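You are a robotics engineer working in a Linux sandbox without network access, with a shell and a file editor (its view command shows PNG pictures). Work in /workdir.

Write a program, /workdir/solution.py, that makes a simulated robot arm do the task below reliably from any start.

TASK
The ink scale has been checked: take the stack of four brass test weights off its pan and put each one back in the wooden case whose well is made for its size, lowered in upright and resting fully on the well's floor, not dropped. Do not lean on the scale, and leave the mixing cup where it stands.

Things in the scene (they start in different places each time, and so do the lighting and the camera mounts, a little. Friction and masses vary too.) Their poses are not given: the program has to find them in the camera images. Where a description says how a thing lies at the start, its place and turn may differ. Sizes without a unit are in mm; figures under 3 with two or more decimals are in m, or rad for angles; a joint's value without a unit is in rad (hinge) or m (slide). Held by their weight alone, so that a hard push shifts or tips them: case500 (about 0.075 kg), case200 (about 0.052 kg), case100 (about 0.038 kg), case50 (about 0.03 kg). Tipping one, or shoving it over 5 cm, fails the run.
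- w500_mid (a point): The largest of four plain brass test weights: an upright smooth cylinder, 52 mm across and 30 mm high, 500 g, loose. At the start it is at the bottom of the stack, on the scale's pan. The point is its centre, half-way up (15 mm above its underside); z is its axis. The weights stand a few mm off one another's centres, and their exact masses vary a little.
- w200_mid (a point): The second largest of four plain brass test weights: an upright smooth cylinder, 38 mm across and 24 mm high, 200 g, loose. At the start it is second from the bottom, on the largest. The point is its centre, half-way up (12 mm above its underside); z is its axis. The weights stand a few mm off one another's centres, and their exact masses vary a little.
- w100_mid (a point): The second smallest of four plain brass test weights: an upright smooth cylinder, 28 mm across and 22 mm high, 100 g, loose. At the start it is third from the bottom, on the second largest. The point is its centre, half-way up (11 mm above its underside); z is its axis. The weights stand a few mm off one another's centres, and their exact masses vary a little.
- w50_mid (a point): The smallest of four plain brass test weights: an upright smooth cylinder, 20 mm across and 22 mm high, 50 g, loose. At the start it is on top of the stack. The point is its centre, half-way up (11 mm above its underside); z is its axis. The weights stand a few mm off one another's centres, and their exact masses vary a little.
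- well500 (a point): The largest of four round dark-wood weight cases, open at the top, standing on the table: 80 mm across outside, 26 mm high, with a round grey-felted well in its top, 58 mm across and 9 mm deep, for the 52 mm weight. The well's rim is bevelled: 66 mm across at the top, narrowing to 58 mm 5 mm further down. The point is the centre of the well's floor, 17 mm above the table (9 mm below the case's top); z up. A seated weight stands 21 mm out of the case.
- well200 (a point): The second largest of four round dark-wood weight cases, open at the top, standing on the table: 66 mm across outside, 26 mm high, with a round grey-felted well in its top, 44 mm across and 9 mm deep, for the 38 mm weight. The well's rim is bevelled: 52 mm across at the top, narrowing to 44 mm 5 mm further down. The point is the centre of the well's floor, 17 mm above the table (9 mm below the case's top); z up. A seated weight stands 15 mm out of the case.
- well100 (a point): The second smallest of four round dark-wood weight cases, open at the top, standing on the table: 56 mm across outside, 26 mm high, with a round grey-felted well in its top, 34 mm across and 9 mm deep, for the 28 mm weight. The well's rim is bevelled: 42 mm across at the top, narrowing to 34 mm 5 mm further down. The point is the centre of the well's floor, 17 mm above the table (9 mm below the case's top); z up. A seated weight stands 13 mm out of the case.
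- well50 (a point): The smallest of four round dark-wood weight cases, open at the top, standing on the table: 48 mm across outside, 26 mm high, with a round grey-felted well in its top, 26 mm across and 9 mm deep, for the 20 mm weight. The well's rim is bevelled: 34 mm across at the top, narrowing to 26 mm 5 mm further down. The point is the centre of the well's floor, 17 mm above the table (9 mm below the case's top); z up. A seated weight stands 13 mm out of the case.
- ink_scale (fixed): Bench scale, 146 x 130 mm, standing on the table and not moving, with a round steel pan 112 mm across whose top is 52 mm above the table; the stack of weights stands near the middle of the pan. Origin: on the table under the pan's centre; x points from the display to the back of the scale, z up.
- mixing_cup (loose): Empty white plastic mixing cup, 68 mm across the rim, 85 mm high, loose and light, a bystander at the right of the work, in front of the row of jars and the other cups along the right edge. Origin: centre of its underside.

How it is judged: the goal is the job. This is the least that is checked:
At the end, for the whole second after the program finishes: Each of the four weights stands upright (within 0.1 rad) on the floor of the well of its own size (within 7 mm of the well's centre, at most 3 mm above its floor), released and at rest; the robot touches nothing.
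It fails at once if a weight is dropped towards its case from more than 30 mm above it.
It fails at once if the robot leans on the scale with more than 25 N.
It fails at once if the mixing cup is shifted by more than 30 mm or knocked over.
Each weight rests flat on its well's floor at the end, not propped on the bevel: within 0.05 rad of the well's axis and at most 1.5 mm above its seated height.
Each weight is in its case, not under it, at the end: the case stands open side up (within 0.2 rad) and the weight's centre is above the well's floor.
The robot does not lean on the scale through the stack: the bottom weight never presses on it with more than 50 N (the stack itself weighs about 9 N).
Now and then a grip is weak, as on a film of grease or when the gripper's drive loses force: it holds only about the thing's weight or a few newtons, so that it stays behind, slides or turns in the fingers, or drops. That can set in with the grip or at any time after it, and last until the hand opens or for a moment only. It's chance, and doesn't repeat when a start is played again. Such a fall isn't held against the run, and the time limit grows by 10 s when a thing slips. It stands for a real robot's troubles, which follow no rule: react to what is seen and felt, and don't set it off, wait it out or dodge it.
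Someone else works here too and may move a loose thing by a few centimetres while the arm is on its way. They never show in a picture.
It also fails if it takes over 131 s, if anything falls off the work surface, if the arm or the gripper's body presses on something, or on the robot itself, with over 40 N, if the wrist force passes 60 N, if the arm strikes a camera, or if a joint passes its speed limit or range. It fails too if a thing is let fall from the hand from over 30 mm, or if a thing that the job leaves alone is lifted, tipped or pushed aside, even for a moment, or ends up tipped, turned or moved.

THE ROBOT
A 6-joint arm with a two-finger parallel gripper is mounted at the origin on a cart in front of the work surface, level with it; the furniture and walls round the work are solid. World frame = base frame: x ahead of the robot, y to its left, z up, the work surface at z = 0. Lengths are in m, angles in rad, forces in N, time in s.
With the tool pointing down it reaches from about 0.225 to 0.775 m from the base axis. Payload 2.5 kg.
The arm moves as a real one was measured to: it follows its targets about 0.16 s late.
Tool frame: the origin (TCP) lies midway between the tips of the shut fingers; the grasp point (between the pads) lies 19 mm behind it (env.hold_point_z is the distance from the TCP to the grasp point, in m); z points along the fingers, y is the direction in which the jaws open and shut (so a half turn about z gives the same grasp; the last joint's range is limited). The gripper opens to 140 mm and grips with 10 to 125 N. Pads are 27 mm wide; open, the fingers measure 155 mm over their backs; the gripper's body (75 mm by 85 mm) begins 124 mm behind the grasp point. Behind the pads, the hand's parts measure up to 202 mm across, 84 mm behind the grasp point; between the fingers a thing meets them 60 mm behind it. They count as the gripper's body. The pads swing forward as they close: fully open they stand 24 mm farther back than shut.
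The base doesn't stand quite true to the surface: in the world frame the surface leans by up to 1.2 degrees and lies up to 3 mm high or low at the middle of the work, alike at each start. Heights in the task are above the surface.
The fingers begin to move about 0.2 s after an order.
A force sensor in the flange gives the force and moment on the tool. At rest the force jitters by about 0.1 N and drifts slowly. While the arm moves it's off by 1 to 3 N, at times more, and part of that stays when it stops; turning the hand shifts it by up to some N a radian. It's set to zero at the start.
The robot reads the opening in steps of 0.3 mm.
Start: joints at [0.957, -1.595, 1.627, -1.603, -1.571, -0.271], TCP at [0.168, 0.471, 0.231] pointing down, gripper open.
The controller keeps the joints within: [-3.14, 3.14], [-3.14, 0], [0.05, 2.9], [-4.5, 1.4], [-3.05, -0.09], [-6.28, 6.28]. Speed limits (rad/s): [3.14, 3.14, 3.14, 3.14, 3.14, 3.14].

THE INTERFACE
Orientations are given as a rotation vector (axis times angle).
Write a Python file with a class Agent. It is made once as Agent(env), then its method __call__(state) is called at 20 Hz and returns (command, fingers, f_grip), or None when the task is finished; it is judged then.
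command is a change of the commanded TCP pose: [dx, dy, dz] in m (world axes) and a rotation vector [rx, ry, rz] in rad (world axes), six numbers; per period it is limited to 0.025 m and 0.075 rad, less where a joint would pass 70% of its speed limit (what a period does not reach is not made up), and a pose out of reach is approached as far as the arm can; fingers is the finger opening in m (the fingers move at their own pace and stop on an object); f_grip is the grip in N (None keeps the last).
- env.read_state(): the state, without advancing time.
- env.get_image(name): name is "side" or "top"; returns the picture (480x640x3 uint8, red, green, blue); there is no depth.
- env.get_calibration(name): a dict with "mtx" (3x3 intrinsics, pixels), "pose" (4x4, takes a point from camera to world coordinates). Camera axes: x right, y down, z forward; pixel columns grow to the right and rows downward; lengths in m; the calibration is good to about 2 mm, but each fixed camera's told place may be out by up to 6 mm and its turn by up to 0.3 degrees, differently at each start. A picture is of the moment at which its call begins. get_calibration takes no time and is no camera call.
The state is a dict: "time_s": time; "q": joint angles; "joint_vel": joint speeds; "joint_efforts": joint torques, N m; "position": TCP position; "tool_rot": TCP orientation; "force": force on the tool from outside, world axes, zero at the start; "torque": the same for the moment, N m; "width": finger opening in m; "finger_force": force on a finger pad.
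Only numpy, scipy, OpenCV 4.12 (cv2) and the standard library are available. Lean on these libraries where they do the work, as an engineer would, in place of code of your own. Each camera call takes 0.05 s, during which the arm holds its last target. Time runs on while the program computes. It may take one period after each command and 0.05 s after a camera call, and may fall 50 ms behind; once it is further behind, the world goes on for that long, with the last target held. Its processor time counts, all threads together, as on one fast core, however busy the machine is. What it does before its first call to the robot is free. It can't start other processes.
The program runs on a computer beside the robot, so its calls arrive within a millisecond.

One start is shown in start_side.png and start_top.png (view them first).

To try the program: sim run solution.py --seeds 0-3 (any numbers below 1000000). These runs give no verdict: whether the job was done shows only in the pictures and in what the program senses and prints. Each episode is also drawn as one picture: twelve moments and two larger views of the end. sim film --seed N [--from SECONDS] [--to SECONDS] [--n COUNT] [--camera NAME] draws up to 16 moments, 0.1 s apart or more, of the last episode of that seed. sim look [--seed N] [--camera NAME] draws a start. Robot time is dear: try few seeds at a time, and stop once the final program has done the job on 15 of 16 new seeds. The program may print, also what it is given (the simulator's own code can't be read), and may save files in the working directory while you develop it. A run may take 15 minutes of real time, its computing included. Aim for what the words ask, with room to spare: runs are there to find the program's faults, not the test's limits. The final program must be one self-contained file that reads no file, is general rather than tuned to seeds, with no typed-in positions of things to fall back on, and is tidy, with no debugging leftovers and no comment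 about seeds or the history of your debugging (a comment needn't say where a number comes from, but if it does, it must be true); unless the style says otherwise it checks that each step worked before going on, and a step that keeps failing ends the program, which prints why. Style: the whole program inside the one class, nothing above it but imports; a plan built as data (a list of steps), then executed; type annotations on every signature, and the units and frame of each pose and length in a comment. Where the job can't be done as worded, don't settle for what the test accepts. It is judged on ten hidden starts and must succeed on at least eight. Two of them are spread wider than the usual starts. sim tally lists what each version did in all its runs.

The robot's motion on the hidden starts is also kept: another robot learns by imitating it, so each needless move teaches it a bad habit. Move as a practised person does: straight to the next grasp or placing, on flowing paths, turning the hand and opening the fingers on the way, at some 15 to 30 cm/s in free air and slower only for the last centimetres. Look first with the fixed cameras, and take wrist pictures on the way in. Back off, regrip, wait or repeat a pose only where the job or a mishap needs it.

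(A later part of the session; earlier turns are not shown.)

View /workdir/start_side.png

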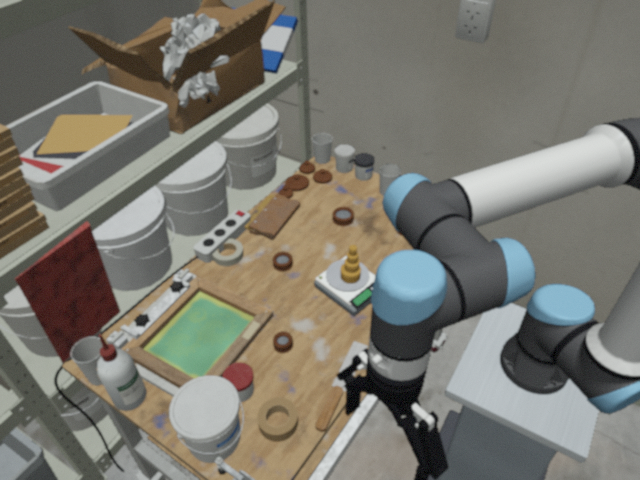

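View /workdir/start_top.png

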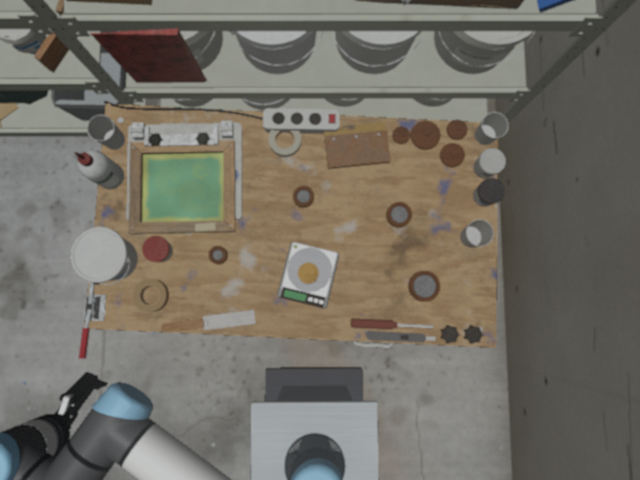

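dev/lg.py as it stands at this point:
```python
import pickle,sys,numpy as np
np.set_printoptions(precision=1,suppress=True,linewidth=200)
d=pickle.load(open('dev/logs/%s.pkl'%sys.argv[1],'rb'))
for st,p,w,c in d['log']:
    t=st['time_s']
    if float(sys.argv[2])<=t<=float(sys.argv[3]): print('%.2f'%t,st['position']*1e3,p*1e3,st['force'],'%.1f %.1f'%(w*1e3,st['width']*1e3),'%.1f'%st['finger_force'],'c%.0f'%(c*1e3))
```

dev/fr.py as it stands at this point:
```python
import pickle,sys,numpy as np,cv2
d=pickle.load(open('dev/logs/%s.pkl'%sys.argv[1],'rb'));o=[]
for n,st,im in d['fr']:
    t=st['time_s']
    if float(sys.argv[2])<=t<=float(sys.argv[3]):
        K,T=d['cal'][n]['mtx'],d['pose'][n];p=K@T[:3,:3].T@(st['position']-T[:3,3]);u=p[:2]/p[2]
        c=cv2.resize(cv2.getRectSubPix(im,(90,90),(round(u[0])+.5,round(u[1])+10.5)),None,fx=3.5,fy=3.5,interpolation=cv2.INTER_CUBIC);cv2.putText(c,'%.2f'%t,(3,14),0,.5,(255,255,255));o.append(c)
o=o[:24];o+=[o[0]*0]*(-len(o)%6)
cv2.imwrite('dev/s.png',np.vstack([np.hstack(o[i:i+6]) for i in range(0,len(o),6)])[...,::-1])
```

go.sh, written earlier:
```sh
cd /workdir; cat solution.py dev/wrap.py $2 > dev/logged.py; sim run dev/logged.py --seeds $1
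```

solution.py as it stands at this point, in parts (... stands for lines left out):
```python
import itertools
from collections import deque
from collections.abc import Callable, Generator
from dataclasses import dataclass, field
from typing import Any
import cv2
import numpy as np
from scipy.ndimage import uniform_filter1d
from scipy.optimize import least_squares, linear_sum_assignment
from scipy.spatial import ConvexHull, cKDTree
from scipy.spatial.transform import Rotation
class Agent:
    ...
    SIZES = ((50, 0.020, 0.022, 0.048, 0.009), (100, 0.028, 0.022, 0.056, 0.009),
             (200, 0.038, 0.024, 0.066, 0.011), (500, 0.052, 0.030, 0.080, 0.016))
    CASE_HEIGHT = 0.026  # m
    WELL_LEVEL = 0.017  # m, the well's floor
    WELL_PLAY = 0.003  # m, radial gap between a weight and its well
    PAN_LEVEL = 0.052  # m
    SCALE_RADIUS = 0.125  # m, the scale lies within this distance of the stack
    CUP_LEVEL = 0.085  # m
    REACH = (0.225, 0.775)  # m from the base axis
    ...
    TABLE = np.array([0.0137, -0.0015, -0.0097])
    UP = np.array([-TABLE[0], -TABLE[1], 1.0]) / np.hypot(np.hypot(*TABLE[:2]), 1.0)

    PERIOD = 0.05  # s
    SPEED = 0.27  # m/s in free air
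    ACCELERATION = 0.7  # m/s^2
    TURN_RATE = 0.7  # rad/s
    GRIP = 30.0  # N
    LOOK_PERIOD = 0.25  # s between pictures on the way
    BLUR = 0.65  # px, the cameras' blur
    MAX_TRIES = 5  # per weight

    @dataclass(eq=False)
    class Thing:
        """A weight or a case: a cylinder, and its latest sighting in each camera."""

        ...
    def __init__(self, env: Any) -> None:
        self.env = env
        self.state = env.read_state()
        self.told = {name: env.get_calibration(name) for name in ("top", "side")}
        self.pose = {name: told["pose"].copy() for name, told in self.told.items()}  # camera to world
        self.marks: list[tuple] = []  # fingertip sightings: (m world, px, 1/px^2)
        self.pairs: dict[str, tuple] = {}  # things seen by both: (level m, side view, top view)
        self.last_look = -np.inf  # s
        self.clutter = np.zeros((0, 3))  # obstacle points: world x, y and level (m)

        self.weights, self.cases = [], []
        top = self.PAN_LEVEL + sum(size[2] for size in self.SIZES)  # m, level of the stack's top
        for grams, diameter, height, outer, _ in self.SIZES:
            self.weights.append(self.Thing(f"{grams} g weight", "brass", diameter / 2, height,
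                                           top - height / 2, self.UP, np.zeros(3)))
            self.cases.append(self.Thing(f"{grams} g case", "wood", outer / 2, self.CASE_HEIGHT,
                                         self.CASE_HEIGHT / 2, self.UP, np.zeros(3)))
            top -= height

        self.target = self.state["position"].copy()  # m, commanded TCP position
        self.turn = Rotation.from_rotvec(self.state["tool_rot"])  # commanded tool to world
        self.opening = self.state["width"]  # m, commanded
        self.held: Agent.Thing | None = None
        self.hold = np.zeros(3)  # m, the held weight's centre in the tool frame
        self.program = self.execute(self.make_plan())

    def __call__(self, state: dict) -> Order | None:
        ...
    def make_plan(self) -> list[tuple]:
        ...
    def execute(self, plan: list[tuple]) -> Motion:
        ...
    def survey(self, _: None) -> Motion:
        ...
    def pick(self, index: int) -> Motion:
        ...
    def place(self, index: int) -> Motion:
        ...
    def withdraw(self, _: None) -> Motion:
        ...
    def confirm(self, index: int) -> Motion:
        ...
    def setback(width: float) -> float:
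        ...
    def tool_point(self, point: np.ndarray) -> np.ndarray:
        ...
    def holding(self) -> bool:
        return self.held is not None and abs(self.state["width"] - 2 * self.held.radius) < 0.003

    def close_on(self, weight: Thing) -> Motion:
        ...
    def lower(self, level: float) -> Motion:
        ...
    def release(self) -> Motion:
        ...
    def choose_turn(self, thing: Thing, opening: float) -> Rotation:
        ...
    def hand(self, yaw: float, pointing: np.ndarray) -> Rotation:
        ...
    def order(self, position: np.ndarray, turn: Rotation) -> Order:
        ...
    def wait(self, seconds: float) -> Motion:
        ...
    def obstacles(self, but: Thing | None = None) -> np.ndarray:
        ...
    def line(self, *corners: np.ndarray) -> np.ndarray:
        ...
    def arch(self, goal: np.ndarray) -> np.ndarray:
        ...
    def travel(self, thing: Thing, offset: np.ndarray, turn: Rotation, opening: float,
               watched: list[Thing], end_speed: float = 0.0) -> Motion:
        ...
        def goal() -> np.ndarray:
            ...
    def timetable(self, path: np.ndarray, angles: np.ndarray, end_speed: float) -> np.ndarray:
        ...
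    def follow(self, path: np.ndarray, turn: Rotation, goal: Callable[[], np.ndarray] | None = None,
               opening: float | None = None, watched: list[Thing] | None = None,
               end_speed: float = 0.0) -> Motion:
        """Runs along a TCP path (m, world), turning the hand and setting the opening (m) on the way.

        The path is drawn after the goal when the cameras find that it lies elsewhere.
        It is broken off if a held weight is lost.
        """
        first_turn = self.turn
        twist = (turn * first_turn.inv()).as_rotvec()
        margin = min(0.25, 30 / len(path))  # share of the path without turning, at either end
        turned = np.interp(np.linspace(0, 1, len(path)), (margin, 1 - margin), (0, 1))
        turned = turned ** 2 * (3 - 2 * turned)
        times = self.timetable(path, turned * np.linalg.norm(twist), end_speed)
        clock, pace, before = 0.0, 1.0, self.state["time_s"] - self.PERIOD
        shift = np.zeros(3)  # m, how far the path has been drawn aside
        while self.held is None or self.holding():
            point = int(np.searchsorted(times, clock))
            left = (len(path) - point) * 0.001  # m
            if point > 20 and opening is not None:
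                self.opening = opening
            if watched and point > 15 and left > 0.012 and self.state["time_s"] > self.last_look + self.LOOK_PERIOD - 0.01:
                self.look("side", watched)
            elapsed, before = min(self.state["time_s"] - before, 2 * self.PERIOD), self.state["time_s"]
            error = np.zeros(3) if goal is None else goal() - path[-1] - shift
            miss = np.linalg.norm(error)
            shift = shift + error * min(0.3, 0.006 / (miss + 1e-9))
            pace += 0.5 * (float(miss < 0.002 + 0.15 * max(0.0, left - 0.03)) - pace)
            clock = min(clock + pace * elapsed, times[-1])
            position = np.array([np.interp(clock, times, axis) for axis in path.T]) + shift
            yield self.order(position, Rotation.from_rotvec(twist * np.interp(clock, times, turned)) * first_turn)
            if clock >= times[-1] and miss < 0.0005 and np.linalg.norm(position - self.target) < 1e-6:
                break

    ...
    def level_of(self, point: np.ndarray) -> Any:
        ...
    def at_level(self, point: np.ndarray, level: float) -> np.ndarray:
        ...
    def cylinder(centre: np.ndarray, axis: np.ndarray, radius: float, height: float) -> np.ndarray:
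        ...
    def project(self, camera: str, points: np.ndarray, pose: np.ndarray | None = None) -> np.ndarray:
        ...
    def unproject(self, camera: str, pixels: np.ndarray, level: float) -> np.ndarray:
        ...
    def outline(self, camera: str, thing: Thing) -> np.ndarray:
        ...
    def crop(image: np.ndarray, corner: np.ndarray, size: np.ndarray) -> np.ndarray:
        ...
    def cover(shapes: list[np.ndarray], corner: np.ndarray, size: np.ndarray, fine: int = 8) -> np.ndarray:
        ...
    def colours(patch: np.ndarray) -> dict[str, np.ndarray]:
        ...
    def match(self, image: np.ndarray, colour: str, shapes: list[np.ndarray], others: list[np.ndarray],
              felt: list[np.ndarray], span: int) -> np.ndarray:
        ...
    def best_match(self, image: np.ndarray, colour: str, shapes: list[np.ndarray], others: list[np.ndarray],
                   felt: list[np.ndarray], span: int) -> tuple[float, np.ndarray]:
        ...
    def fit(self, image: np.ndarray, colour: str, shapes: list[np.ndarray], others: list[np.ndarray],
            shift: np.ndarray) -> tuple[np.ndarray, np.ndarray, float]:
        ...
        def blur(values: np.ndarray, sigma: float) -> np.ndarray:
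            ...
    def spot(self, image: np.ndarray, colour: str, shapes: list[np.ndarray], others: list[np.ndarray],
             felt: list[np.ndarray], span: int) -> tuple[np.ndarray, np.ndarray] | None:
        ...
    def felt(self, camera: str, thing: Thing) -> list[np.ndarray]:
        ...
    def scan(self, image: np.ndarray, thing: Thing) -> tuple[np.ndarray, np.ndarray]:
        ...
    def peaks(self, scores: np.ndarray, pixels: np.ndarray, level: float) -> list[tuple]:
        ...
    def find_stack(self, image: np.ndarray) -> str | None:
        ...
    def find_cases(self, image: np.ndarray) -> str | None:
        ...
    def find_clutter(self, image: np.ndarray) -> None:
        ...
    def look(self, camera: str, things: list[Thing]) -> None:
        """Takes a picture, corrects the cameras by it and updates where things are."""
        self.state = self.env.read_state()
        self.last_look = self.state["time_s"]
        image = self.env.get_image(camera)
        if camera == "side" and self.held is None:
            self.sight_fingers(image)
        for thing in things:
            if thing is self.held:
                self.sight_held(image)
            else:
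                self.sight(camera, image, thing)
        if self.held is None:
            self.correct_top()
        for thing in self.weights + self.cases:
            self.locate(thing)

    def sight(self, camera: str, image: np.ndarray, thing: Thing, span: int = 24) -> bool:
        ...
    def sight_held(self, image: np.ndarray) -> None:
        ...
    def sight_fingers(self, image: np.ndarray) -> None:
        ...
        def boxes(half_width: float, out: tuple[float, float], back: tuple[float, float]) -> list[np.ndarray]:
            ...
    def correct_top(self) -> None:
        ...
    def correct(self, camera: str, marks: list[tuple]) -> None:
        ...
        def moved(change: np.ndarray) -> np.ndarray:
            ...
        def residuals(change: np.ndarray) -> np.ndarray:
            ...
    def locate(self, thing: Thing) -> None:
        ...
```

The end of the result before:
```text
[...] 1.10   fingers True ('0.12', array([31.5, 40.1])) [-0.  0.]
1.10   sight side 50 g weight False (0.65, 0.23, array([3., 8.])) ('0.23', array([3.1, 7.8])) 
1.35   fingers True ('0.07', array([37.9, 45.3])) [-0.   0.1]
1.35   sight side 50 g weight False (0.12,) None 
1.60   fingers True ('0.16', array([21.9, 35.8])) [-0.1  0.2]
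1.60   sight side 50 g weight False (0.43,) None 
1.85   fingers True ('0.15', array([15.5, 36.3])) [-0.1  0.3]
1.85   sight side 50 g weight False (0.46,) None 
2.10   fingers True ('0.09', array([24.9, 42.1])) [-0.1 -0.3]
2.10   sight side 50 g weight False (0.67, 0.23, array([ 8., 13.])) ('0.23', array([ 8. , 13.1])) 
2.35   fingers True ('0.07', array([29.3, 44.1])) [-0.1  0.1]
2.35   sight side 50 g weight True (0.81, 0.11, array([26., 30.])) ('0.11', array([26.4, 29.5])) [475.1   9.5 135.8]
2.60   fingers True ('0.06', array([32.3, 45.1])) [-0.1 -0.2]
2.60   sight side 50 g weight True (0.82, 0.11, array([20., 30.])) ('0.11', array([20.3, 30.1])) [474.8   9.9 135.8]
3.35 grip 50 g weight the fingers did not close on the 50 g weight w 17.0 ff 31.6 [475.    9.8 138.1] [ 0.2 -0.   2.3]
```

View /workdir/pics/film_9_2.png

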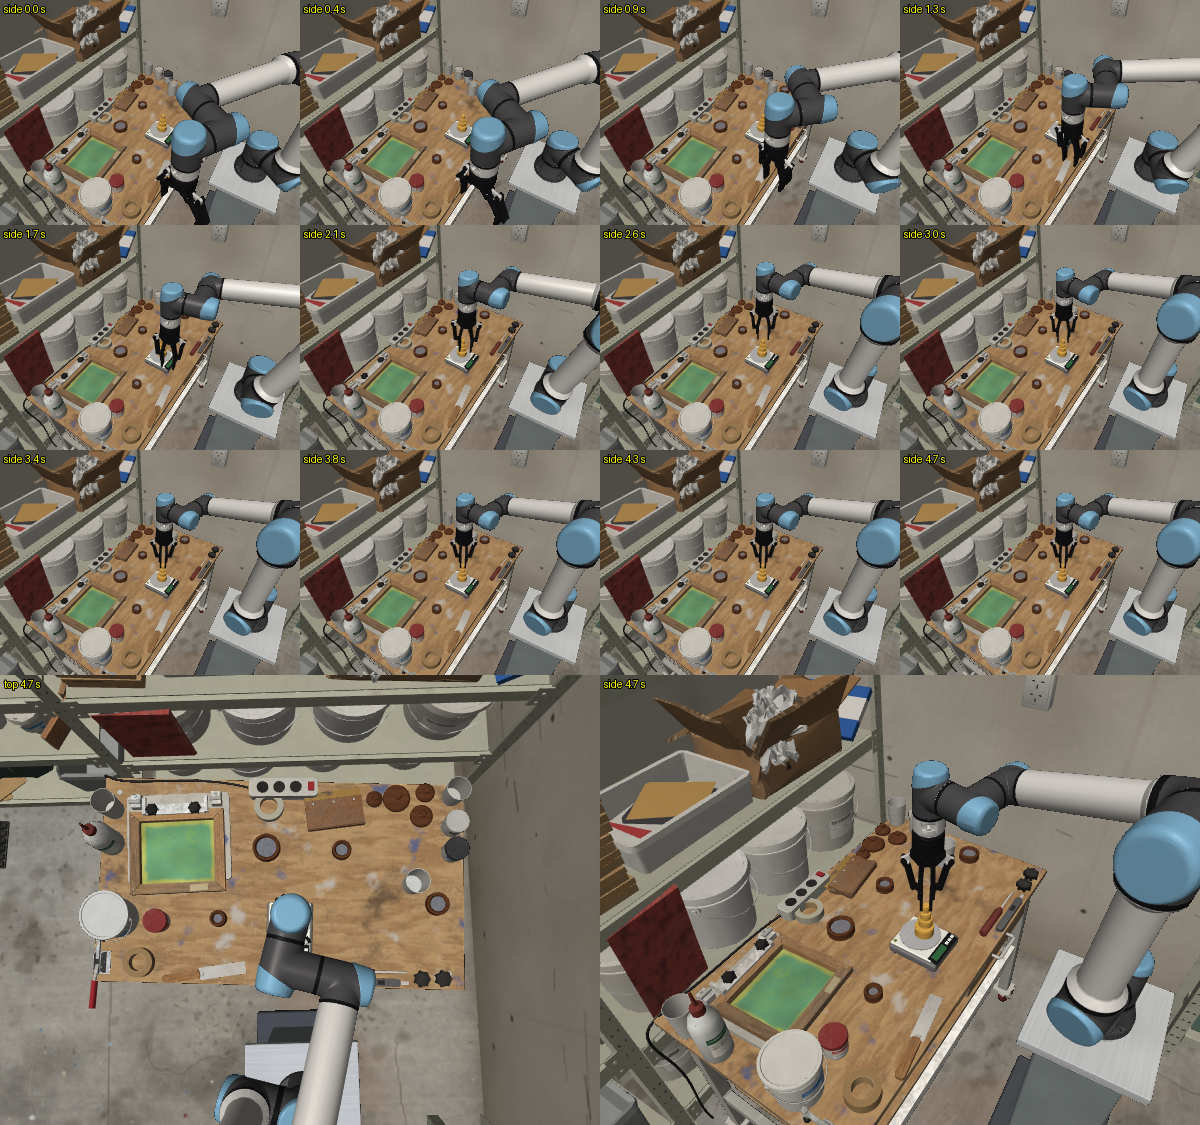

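```bash
cd /workdir; python3 - <<'E'
s=open('solution.py').read()
def rep(a,b):
    global s
    assert s.count(a)==1,(s.count(a),a); s=s.replace(a,b)
def between(a,b,new):
    global s
    i=s.index(a);j=s.index(b,i);s=s[:i]+new+s[j:]
rep('''        return self.held is not None and abs(self.state["width"] - 2 * self.held.radius) < 0.003''',
'''        gap = self.state["width"] + self.FINGER_GIVE * self.state["finger_force"]  # m, between the tips
        return self.held is not None and abs(gap - 2 * self.held.radius) < 0.004''')
rep("    LOOK_PERIOD = 0.25  # s between pictures on the way\n","    FINGER_GIVE = 0.0001  # m/N, how much too small the opening reads under load\n    LOOK_EVERY = 4  # orders between pictures on the way\n")
between("        clock, pace, before =","            error = np.zeros",'''        clock, pace, due = 0.0, 1.0, False
        shift = np.zeros(3)  # m, how far the path has been drawn aside
        for count in itertools.count():
            if self.held is not None and not self.holding():
                break
            point = int(np.searchsorted(times, clock))
            left = (len(path) - point) * 0.001  # m
            if point > 20 and opening is not None:
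                self.opening = opening
            if due:
                self.look("side", watched)
            # A picture takes one period, which the orders before and after it make up.
            looked, due = due, bool(watched) and point > 15 and left > 0.012 and count % self.LOOK_EVERY == 0
            elapsed = self.PERIOD * (1.5 if looked or due else 1.0)
''')
rep('''        self.last_look = -np.inf  # s\n''','')
rep('''        self.last_look = self.state["time_s"]\n''','')
open('solution.py','w').write(s)
E
bash dev/go.sh 0-3
```

```text
seed 0: ran (16.2 s)
  peaks (forces smoothed over 0.04 s; joint_speed as a share of its limit): {'wrist_N': 8.39, 'joint_speed': 0.47}
  printed:
    3.50 grip 50 g weight None w 17.0 ff 31.4 [470.2 -12.9 138. ] [0.  0.  2.3]
    6.45 lower gap -0.2 [-7.2 -1.5  9.2] [0.  0.  2.3]
    9.40 grip 100 g weight None w 25.2 ff 30.2 [472.1 -13.8 115.8] [ 0.1 -0.   2. ]
    12.10 lower gap 0.0 [-6.3 -0.9  5.1] [ 0.1 -0.   2. ]
    14.55 grip 200 g weight None w 35.7 ff 29.5 [475.7 -11.3  91.3] [ 0.1 -0.   0.5]
    Stopped: the 200 g weight slipped from the fingers 14.9
    final [[-1.7, 1.7], [-2.0, 0.4], [-47.7, 330.3], [-47.2, 326.8]]
    log 3403
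seed 1: ran (25.25 s)
  peaks (forces smoothed over 0.04 s; joint_speed as a share of its limit): {'wrist_N': 7.84, 'joint_speed': 0.47}
  printed:
    3.15 grip 50 g weight None w 17.0 ff 31.2 [456.3  68.5 137.7] [ 0.2 -0.   2.3]
    6.55 lower gap -0.1 [0.2 4.3 7.7] [ 0.2 -0.   2.3]
    9.70 grip 100 g weight None w 25.2 ff 30.5 [458.1  70.6 115.5] [ 0.1 -0.   2. ]
    12.50 lower gap -0.2 [-0.2  4.1  9.2] [ 0.1 -0.   2. ]
    15.00 grip 200 g weight None w 35.7 ff 29.8 [459.7  69.1  90.9] [ 0.1 -0.   0.4]
    17.55 lower gap 0.0 [0.  3.4 6.2] [ 0.1 -0.   0.4]
    19.90 grip 500 g weight None w 50.1 ff 29.6 [460.9  71.9  60.8] [ 0.2 -0.  -2.7]
    22.55 lower gap 0.1 [-0.4  2.5  5.2] [ 0.2 -0.  -2.7]
    50 g weight ['side'] [ 1.   0.4 15. ]
    100 g weight ['side'] [ 0.7 -1.  15. ]
    200 g weight ['side'] [-2.5  0.4 16. ]
    500 g weight ['side'] [-0.  -2.4 19. ]
    All four weights are seated in their cases.
    final [[1.0, 0.4], [0.7, -1.0], [-2.5, 0.4], [-0.0, -2.4]]
    log 1767
seed 2: ran (25.65 s)
  peaks (forces smoothed over 0.04 s; joint_speed as a share of its limit): {'wrist_N': 8.58, 'joint_speed': 0.48}; upsets: ['case500 was moved 19 mm at 22.7 s']
  printed:
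    3.80 grip 50 g weight None w 17.0 ff 31.5 [474.   10.7 138. ] [-0.1 -0.   2.3]
    6.65 lower gap -0.1 [-2.5  0.1  8.5] [-0.1 -0.   2.3]
    9.20 grip 100 g weight None w 25.2 ff 30.3 [473.1  11.8 115.8] [ 0.3 -0.   2. ]
    12.10 lower gap 0.1 [-1.1  1.5  5.7] [ 0.3 -0.   2. ]
    14.80 grip 200 g weight None w 35.7 ff 29.4 [474.3  12.8  91.2] [ 0.2 -0.   0.5]
    18.45 lower gap 0.1 [-1.2  1.7  6.7] [ 0.2 -0.   0.5]
    21.90 grip 500 g weight None w 50.1 ff 29.5 [475.9  16.4  61. ] [ 0.2 -0.  -2.8]
    24.10 lower gap 8.6 [-3.4  0.2  9.1] [ 0.2 -0.  -2.8]
    Stopped: the 500 g weight did not come to rest on the well's floor 0.008626872236630612 24.35
    final [[0.8, -2.3], [-1.5, -1.3], [-1.3, -3.0], [-0.5, -0.1]]
    log 0615
seed 3: ran (24.45 s)
  peaks (forces smoothed over 0.04 s; joint_speed as a share of its limit): {'wrist_N': 7.79, 'joint_speed': 0.47}; upsets: ['case500 was moved 25 mm at 1.4 s']
  printed:
    3.35 grip 50 g weight None w 17.0 ff 31.5 [446.8   7.7 137.7] [ 0.2 -0.   2.3]
    6.15 lower gap -0.2 [-3.1  1.5  8.3] [ 0.2 -0.   2.3]
    8.70 grip 100 g weight None w 25.2 ff 30.1 [446.2  11.8 115.4] [ 0.2 -0.   2. ]
    11.55 lower gap 0.0 [-2.6  0.3  4.7] [ 0.2 -0.   2. ]
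    14.15 grip 200 g weight None w 35.7 ff 29.3 [444.2  13.2  90.8] [ 0.2 -0.   0.5]
    16.65 lower gap 0.0 [-3.   0.7  6.5] [ 0.2 -0.   0.5]
    18.95 grip 500 g weight None w 50.1 ff 29.5 [448.4  11.2  60.7] [ 0.2 -0.  -2.7]
    21.75 lower gap 0.8 [-2.8 -0.2  3.8] [ 0.2 -0.  -2.7]
    50 g weight [] [ 0.4 -2.  15. ]
    100 g weight [] [ 0.2 -1.3 15. ]
    200 g weight [] [-0.3 -0.1 16. ]
    500 g weight [] [-0.7 -0.3 19. ]
    All four weights are seated in their cases.
    final [[0.4, -2.0], [0.2, -1.3], [-0.3, -0.1], [-0.7, -0.3]]
    log 3788
seed 0 drawn, picture: /workdir/pics/film_13_0.png
seed 1 drawn, picture: /workdir/pics/film_13_1.png
seed 2 drawn, picture: /workdir/pics/film_13_2.png
seed 3 drawn, picture: /workdir/pics/film_13_3.png
4 run
```

```bash
cd /workdir; python3 dev/lg.py 3403 14.3 15; awk '$1>20' dev/logs/0615.txt | grep -E "500|held"; echo; grep -E "held|50 g weight|100 g weight" dev/logs/3788.txt | cut -c1-150;  grep held dev/logs/1767.txt; python3 dev/fr.py 0615 19 25; cp dev/s.png dev/t.png;python3 dev/fr.py 3788 3.4 9.7
```

View /workdir/dev/t.png

View /workdir/dev/s.png

```text
14.30 [475.5 -11.2  91.5] [475.5 -11.3  91. ] [-4.9 -0.9  0.2] 0.0 62.1 0.0 c0
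14.35 [475.5 -11.2  91.2] [475.5 -11.3  91. ] [-5.  -1.2  0.2] 0.0 52.2 0.0 c0
14.40 [475.5 -11.2  91.1] [475.5 -11.3  91. ] [-4.8 -1.2  0. ] 0.0 39.6 0.0 c0
14.45 [475.8 -11.3  91.3] [475.5 -11.3  91. ] [-6.2 -0.8  4.6] 0.0 35.7 29.5 c0
14.50 [475.7 -11.3  91.3] [475.5 -11.3  91. ] [-6.1 -0.5  5.4] 0.0 35.7 29.5 c0
14.55 [475.7 -11.3  91.3] [475.5 -11.3  91.9] [-6.3 -0.7  5.7] 0.0 35.7 29.5 c5
14.60 [475.7 -11.3  91.3] [475.5 -11.3  94.5] [-5.9 -0.4  5.5] 0.0 35.7 29.5 c0
14.65 [475.6 -11.3  91.3] [475.5 -11.3  98.8] [-4.8 -1.3 -0.7] 0.0 35.7 29.7 c0
14.70 [475.4 -11.2  91.8] [475.5 -11.6 104.9] [-4.9 -1.2 -1.3] 0.0 36.9 10.1 c0
14.75 [475.3 -11.2  93.4] [475.7 -12.7 111.1] [-5.1 -1.3 -1.3] 0.0 37.5 5.1 c0
14.80 [475.3 -11.3  96.4] [476.  -14.8 115.1] [-5.1 -1.1 -1.2] 0.0 37.5 4.0 c1
14.85 [475.4 -11.6 100.7] [476.5 -17.9 117.4] [-5.4 -0.9 -1.2] 0.0 37.5 2.3 c0
14.90 [475.7 -12.4 105.5] [476.5 -17.9 117.4] [-5.6 -1.  -0.5] 0.0 26.7 0.0 c0
20.15   sight side 500 g weight True (0.74, 0.13, array([39., 40.])) ('0.13', array([38.5, 39.9])) [475.5  16.3  63.8]
20.15   sight side 500 g case True (0.73, 0.14, array([39., 41.])) ('0.14', array([39.5, 40.8])) [707.7  84.2  12.9]
20.40   sight side 500 g weight True (0.73, 0.13, array([38., 40.])) ('0.13', array([38.3, 39.8])) [475.6  15.9  63.8]
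20.40   sight side 500 g case True (0.73, 0.13, array([40., 41.])) ('0.13', array([40.4, 41.4])) [707.7  84.1  12.9]
20.65   sight side 500 g weight True (0.74, 0.13, array([38., 40.])) ('0.13', array([38.3, 39.9])) [475.6  15.8  63.8]
20.65   sight side 500 g case True (0.72, 0.14, array([40., 41.])) ('0.14', array([39.8, 41. ])) [707.6  84.1  12.9]
20.90   sight side 500 g weight True (0.74, 0.12, array([39., 40.])) ('0.12', array([39.4, 40.1])) [475.6  16.2  63.8]
20.90   sight side 500 g case True (0.73, 0.14, array([40., 41.])) ('0.14', array([40. , 40.8])) [707.8  84.1  12.9]
21.15   sight side 500 g weight True (0.74, 0.13, array([39., 40.])) ('0.13', array([39.1, 40.1])) [475.7  16.2  63.8]
21.15   sight side 500 g case True (0.72, 0.13, array([41., 42.])) ('0.13', array([40.9, 41.9])) [707.7  84.1  12.9]
21.90 grip 500 g weight None w 50.1 ff 29.5 [475.9  16.4  61. ] [ 0.2 -0.  -2.8]
22.35   held [ 0.1 -0.2] ('0.16', array([33.9, 34.8])) [ 0.2 -0.  -2.8]
22.35   sight side 500 g case True (0.72, 0.14, array([40., 41.])) ('0.14', array([40.4, 41.2])) [708.   84.1  12.9]
22.60   held [ 0.4 -0.3] ('0.20', array([26. , 31.4])) [ 0.2 -0.  -2.8]
22.60   sight side 500 g case True (0.73, 0.14, array([40., 41.])) ('0.14', array([40.4, 41.2])) [707.7  84.2  12.9]
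22.85   held [0.7 0.1] ('0.20', array([24.9, 30.4])) [ 0.2 -0.  -2.8]
22.85   sight side 500 g case False (0.69, 0.24, array([28., 31.])) ('0.24', array([27.9, 30.5])) 
23.10   held None ('0.27', array([17.1, 21.9])) [ 0.2 -0.  -2.8]
23.10   sight side 500 g case False (0.69, 0.26, array([26., 29.])) ('0.26', array([26.3, 29.2])) 
23.35   held [ 1.1 -0.5] ('0.14', array([35.1, 37.6])) [ 0.2 -0.  -2.8]
23.35   sight side 500 g case False (0.5,) None 

0.55   sight side 50 g weight False (0.18,) None 
0.80   sight side 50 g weight False (0.36,) None 
1.05   sight side 50 g weight False (0.17,) None 
1.30   sight side 50 g weight False (0.15,) None 
1.55   sight side 50 g weight False (0.05,) None 
1.80   sight side 50 g weight False (0.55, 0.25, array([2., 7.])) ('0.25', array([2.5, 7. ])) 
2.05   sight side 50 g weight True (0.85, 0.13, array([17., 21.])) ('0.13', array([16.9, 21. ])) [448.5   6.4 135.4]
2.30   sight side 50 g weight True (0.85, 0.07, array([32., 34.])) ('0.07', array([31.7, 34.4])) [447.2   7.5 135.4]
2.55   sight side 50 g weight True (0.85, 0.06, array([28., 33.])) ('0.06', array([27.7, 32.5])) [446.6   7.8 135.4]
3.35 grip 50 g weight None w 17.0 ff 31.5 [446.8   7.7 137.7] [ 0.2 -0.   2.3]
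3.80   held None ('0.31', array([ 7.9, 10.6])) [ 0.2 -0.   2.3]
4.05   held None ('0.32', array([ 6.5, 10.6])) [ 0.2 -0.   2.3]
4.30   held None ('0.47', array([2.5, 4.1])) [ 0.2 -0.   2.3]
4.55   held None ('0.45', array([2.3, 3.9])) [ 0.2 -0.   2.3]
4.80   held None ('0.36', array([3.4, 6.8])) [ 0.2 -0.   2.3]
6.85   sight side 100 g weight True (0.88, 0.1, array([25., 27.])) ('0.10', array([25.5, 27.3])) [446.2  11.  113.4]
6.85   sight side 50 g weight False (0.74, 0.32, array([6., 7.])) ('0.32', array([6. , 7.1])) 
7.10   sight side 100 g weight True (0.88, 0.09, array([27., 28.])) ('0.09', array([26.9, 28.5])) [446.5  11.6 113.4]
7.10   sight side 50 g weight False (0.76, 0.34, array([5., 6.])) ('0.34', array([5.5, 6.4])) 
7.35   sight side 100 g weight True (0.87, 0.08, array([30., 34.])) ('0.08', array([30.1, 34.1])) [446.2  11.6 113.4]
7.35   sight side 50 g weight False (0.69, 0.38, array([2., 5.])) ('0.38', array([2.3, 4.6])) 
7.60   sight side 100 g weight True (0.86, 0.08, array([30., 35.])) ('0.08', array([30. , 34.5])) [446.1  11.5 113.4]
7.60   sight side 50 g weight False (0.72, 0.43, array([1., 3.])) ('0.43', array([1.2, 3.1])) 
7.85   sight side 100 g weight True (0.87, 0.09, array([28., 30.])) ('0.09', array([27.7, 30.1])) [446.   11.9 113.4]
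7.85   sight side 50 g weight False (0.64, 0.35, array([2., 5.])) ('0.35', array([2.3, 4.8])) 
8.70 grip 100 g weight None w 25.2 ff 30.1 [446.2  11.8 115.4] [ 0.2 -0.   2. ]
9.15   held None ('0.32', array([ 7.8, 13.1])) [ 0.2 -0.   2. ]
9.40   held None ('0.30', array([ 9.9, 14.1])) [ 0.2 -0.   2. ]
9.65   held None ('0.39', array([3.6, 6.8])) [ 0.2 -0.   2. ]
9.90   held None ('0.42', array([3.7, 8.1])) [ 0.2 -0.   2. ]
10.15   held None ('0.46', array([2.9, 5. ])) [ 0.2 -0.   2. ]
10.40   held None ('0.30', array([7.3, 9.3])) [ 0.2 -0.   2. ]
12.25   sight side 50 g weight False (0.75, 0.35, array([5., 6.])) ('0.35', array([4.8, 5.9])) 
12.25   sight side 100 g weight False (0.76, 0.32, array([ 6., 10.])) ('0.32', array([5.6, 9.6])) 
12.50   sight side 50 g weight False (0.75, 0.34, array([5., 6.])) ('0.34', array([5.1, 6. ])) 
12.50   sight side 100 g weight False (0.76, 0.38, array([4., 6.])) ('0.38', array([3.6, 5.9])) 
12.75   sight side 50 g weight False (0.75, 0.36, array([4., 5.])) ('0.36', array([3.6, 4.7])) 
12.75   sight side 100 g weight False (0.77, 0.32, array([8., 9.])) ('0.32', array([7.9, 8.9])) 
13.00   sight side 50 g weight False (0.76, 0.32, array([6., 7.])) ('0.32', array([5.6, 6.5])) 
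13.00   sight side 100 g weight False (0.77, 0.3, array([ 9., 10.])) ('0.30', array([9.1, 9.8])) 
13.25   sight side 50 g weight False (0.67, 0.4, array([2., 2.])) ('0.40', array([1.5, 2.4])) 
13.25   sight side 100 g weight False (0.77, 0.34, array([6., 7.])) ('0.34', array([6. , 7.4])) 
14.60   held None ('0.26', array([17.7, 20.1])) [ 0.2 -0.   0.5]
14.85   held None ('0.31', array([11.5, 16.9])) [ 0.2 -0.   0.5]
15.10   held None ('0.34', array([ 9.1, 11.7])) [ 0.2 -0.   0.5]
15.35   held None ('0.39', array([ 5.3, 10.2])) [ 0.2 -0.   0.5]
17.35   sight side 50 g weight False (0.77, 0.34, array([3., 6.])) ('0.34', array([3.3, 5.5])) 
17.35   sight side 100 g weight False (0.77, 0.34, array([7., 8.])) ('0.34', array([6.7, 8.1])) 
17.60   sight side 50 g weight False (0.74, 0.32, array([5., 7.])) ('0.32', array([4.7, 6.7])) 
17.60   sight side 100 g weight False (0.77, 0.34, array([5., 8.])) ('0.34', array([5.3, 8. ])) 
17.85   sight side 50 g weight False (0.75, 0.32, array([5., 7.])) ('0.32', array([5.2, 7. ])) 
17.85   sight side 100 g weight False (0.76, 0.42, array([3., 4.])) ('0.42', array([3.4, 3.9])) 
18.10   sight side 50 g weight False (0.34,) None 
18.10   sight side 100 g weight False (0.77, 0.32, array([8., 9.])) ('0.32', array([8., 9.])) 
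19.40   held [ 0.1 -0.1] ('0.16', array([33.9, 35.7])) [ 0.2 -0.  -2.7]
19.65   held None ('0.28', array([19. , 21.5])) [ 0.2 -0.  -2.7]
19.90   held [0.7 0.4] ('0.18', array([31.4, 32.5])) [ 0.2 -0.  -2.7]
20.15   held None ('0.30', array([15.1, 20. ])) [ 0.2 -0.  -2.7]
20.40   held None ('0.31', array([10.8, 17.1])) [ 0.2 -0.  -2.7]
20.65   held [ 1.3 -0.2] ('0.19', array([26.8, 31.9])) [ 0.2 -0.  -2.7]
23.10   sight side 50 g weight False (0.76, 0.4, array([3., 5.])) ('0.40', array([3.4, 4.8])) 
23.10   sight side 100 g weight False (0.53, 0.31, array([ 4., 12.])) ('0.31', array([ 4.1, 12.3])) 
3.60   held None ('0.31', array([ 9.2, 11. ])) [ 0.2 -0.   2.3]
3.85   held None ('0.39', array([5.7, 6.1])) [ 0.2 -0.   2.3]
4.10   held None ('0.37', array([5.1, 6.6])) [ 0.2 -0.   2.3]
4.35   held None ('0.29', array([ 9.5, 11.9])) [ 0.2 -0.   2.3]
4.60   held None ('0.34', array([5.3, 6.7])) [ 0.2 -0.   2.3]
4.85   held None ('0.36', array([4.6, 7.1])) [ 0.2 -0.   2.3]
5.10   held None ('0.51', array([1.8, 3. ])) [ 0.2 -0.   2.3]
5.35   held None ('0.38', array([4. , 5.2])) [ 0.2 -0.   2.3]
10.15   held None ('0.36', array([ 7.5, 10.5])) [ 0.1 -0.   2. ]
10.40   held None ('0.36', array([ 7. , 10.1])) [ 0.1 -0.   2. ]
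10.65   held None ('0.38', array([6.1, 7.7])) [ 0.1 -0.   2. ]
10.90   held None ('0.30', array([10. , 13.1])) [ 0.1 -0.   2. ]
11.15   held None ('0.37', array([6.2, 7.5])) [ 0.1 -0.   2. ]
15.45   held None ('0.26', array([15.2, 20.8])) [ 0.1 -0.   0.4]
15.70   held None ('0.34', array([ 9.3, 14.7])) [ 0.1 -0.   0.4]
15.95   held None ('0.25', array([17.3, 20.2])) [ 0.1 -0.   0.4]
16.20   held None ('0.22', array([18.8, 23.3])) [ 0.1 -0.   0.4]
20.35   held [ 0.1 -0.4] ('0.16', array([34.5, 36.3])) [ 0.2 -0.  -2.7]
20.60   held [-0.  -0.1] ('0.16', array([34.7, 35.1])) [ 0.2 -0.  -2.7]
20.85   held [-0.1 -0.3] ('0.20', array([30. , 33.2])) [ 0.2 -0.  -2.7]
21.10   held None ('0.36', array([12.6, 15. ])) [ 0.2 -0.  -2.7]
21.35   held [ 1.1 -1.1] ('0.20', array([29.1, 32.4])) [ 0.2 -0.  -2.7]
```

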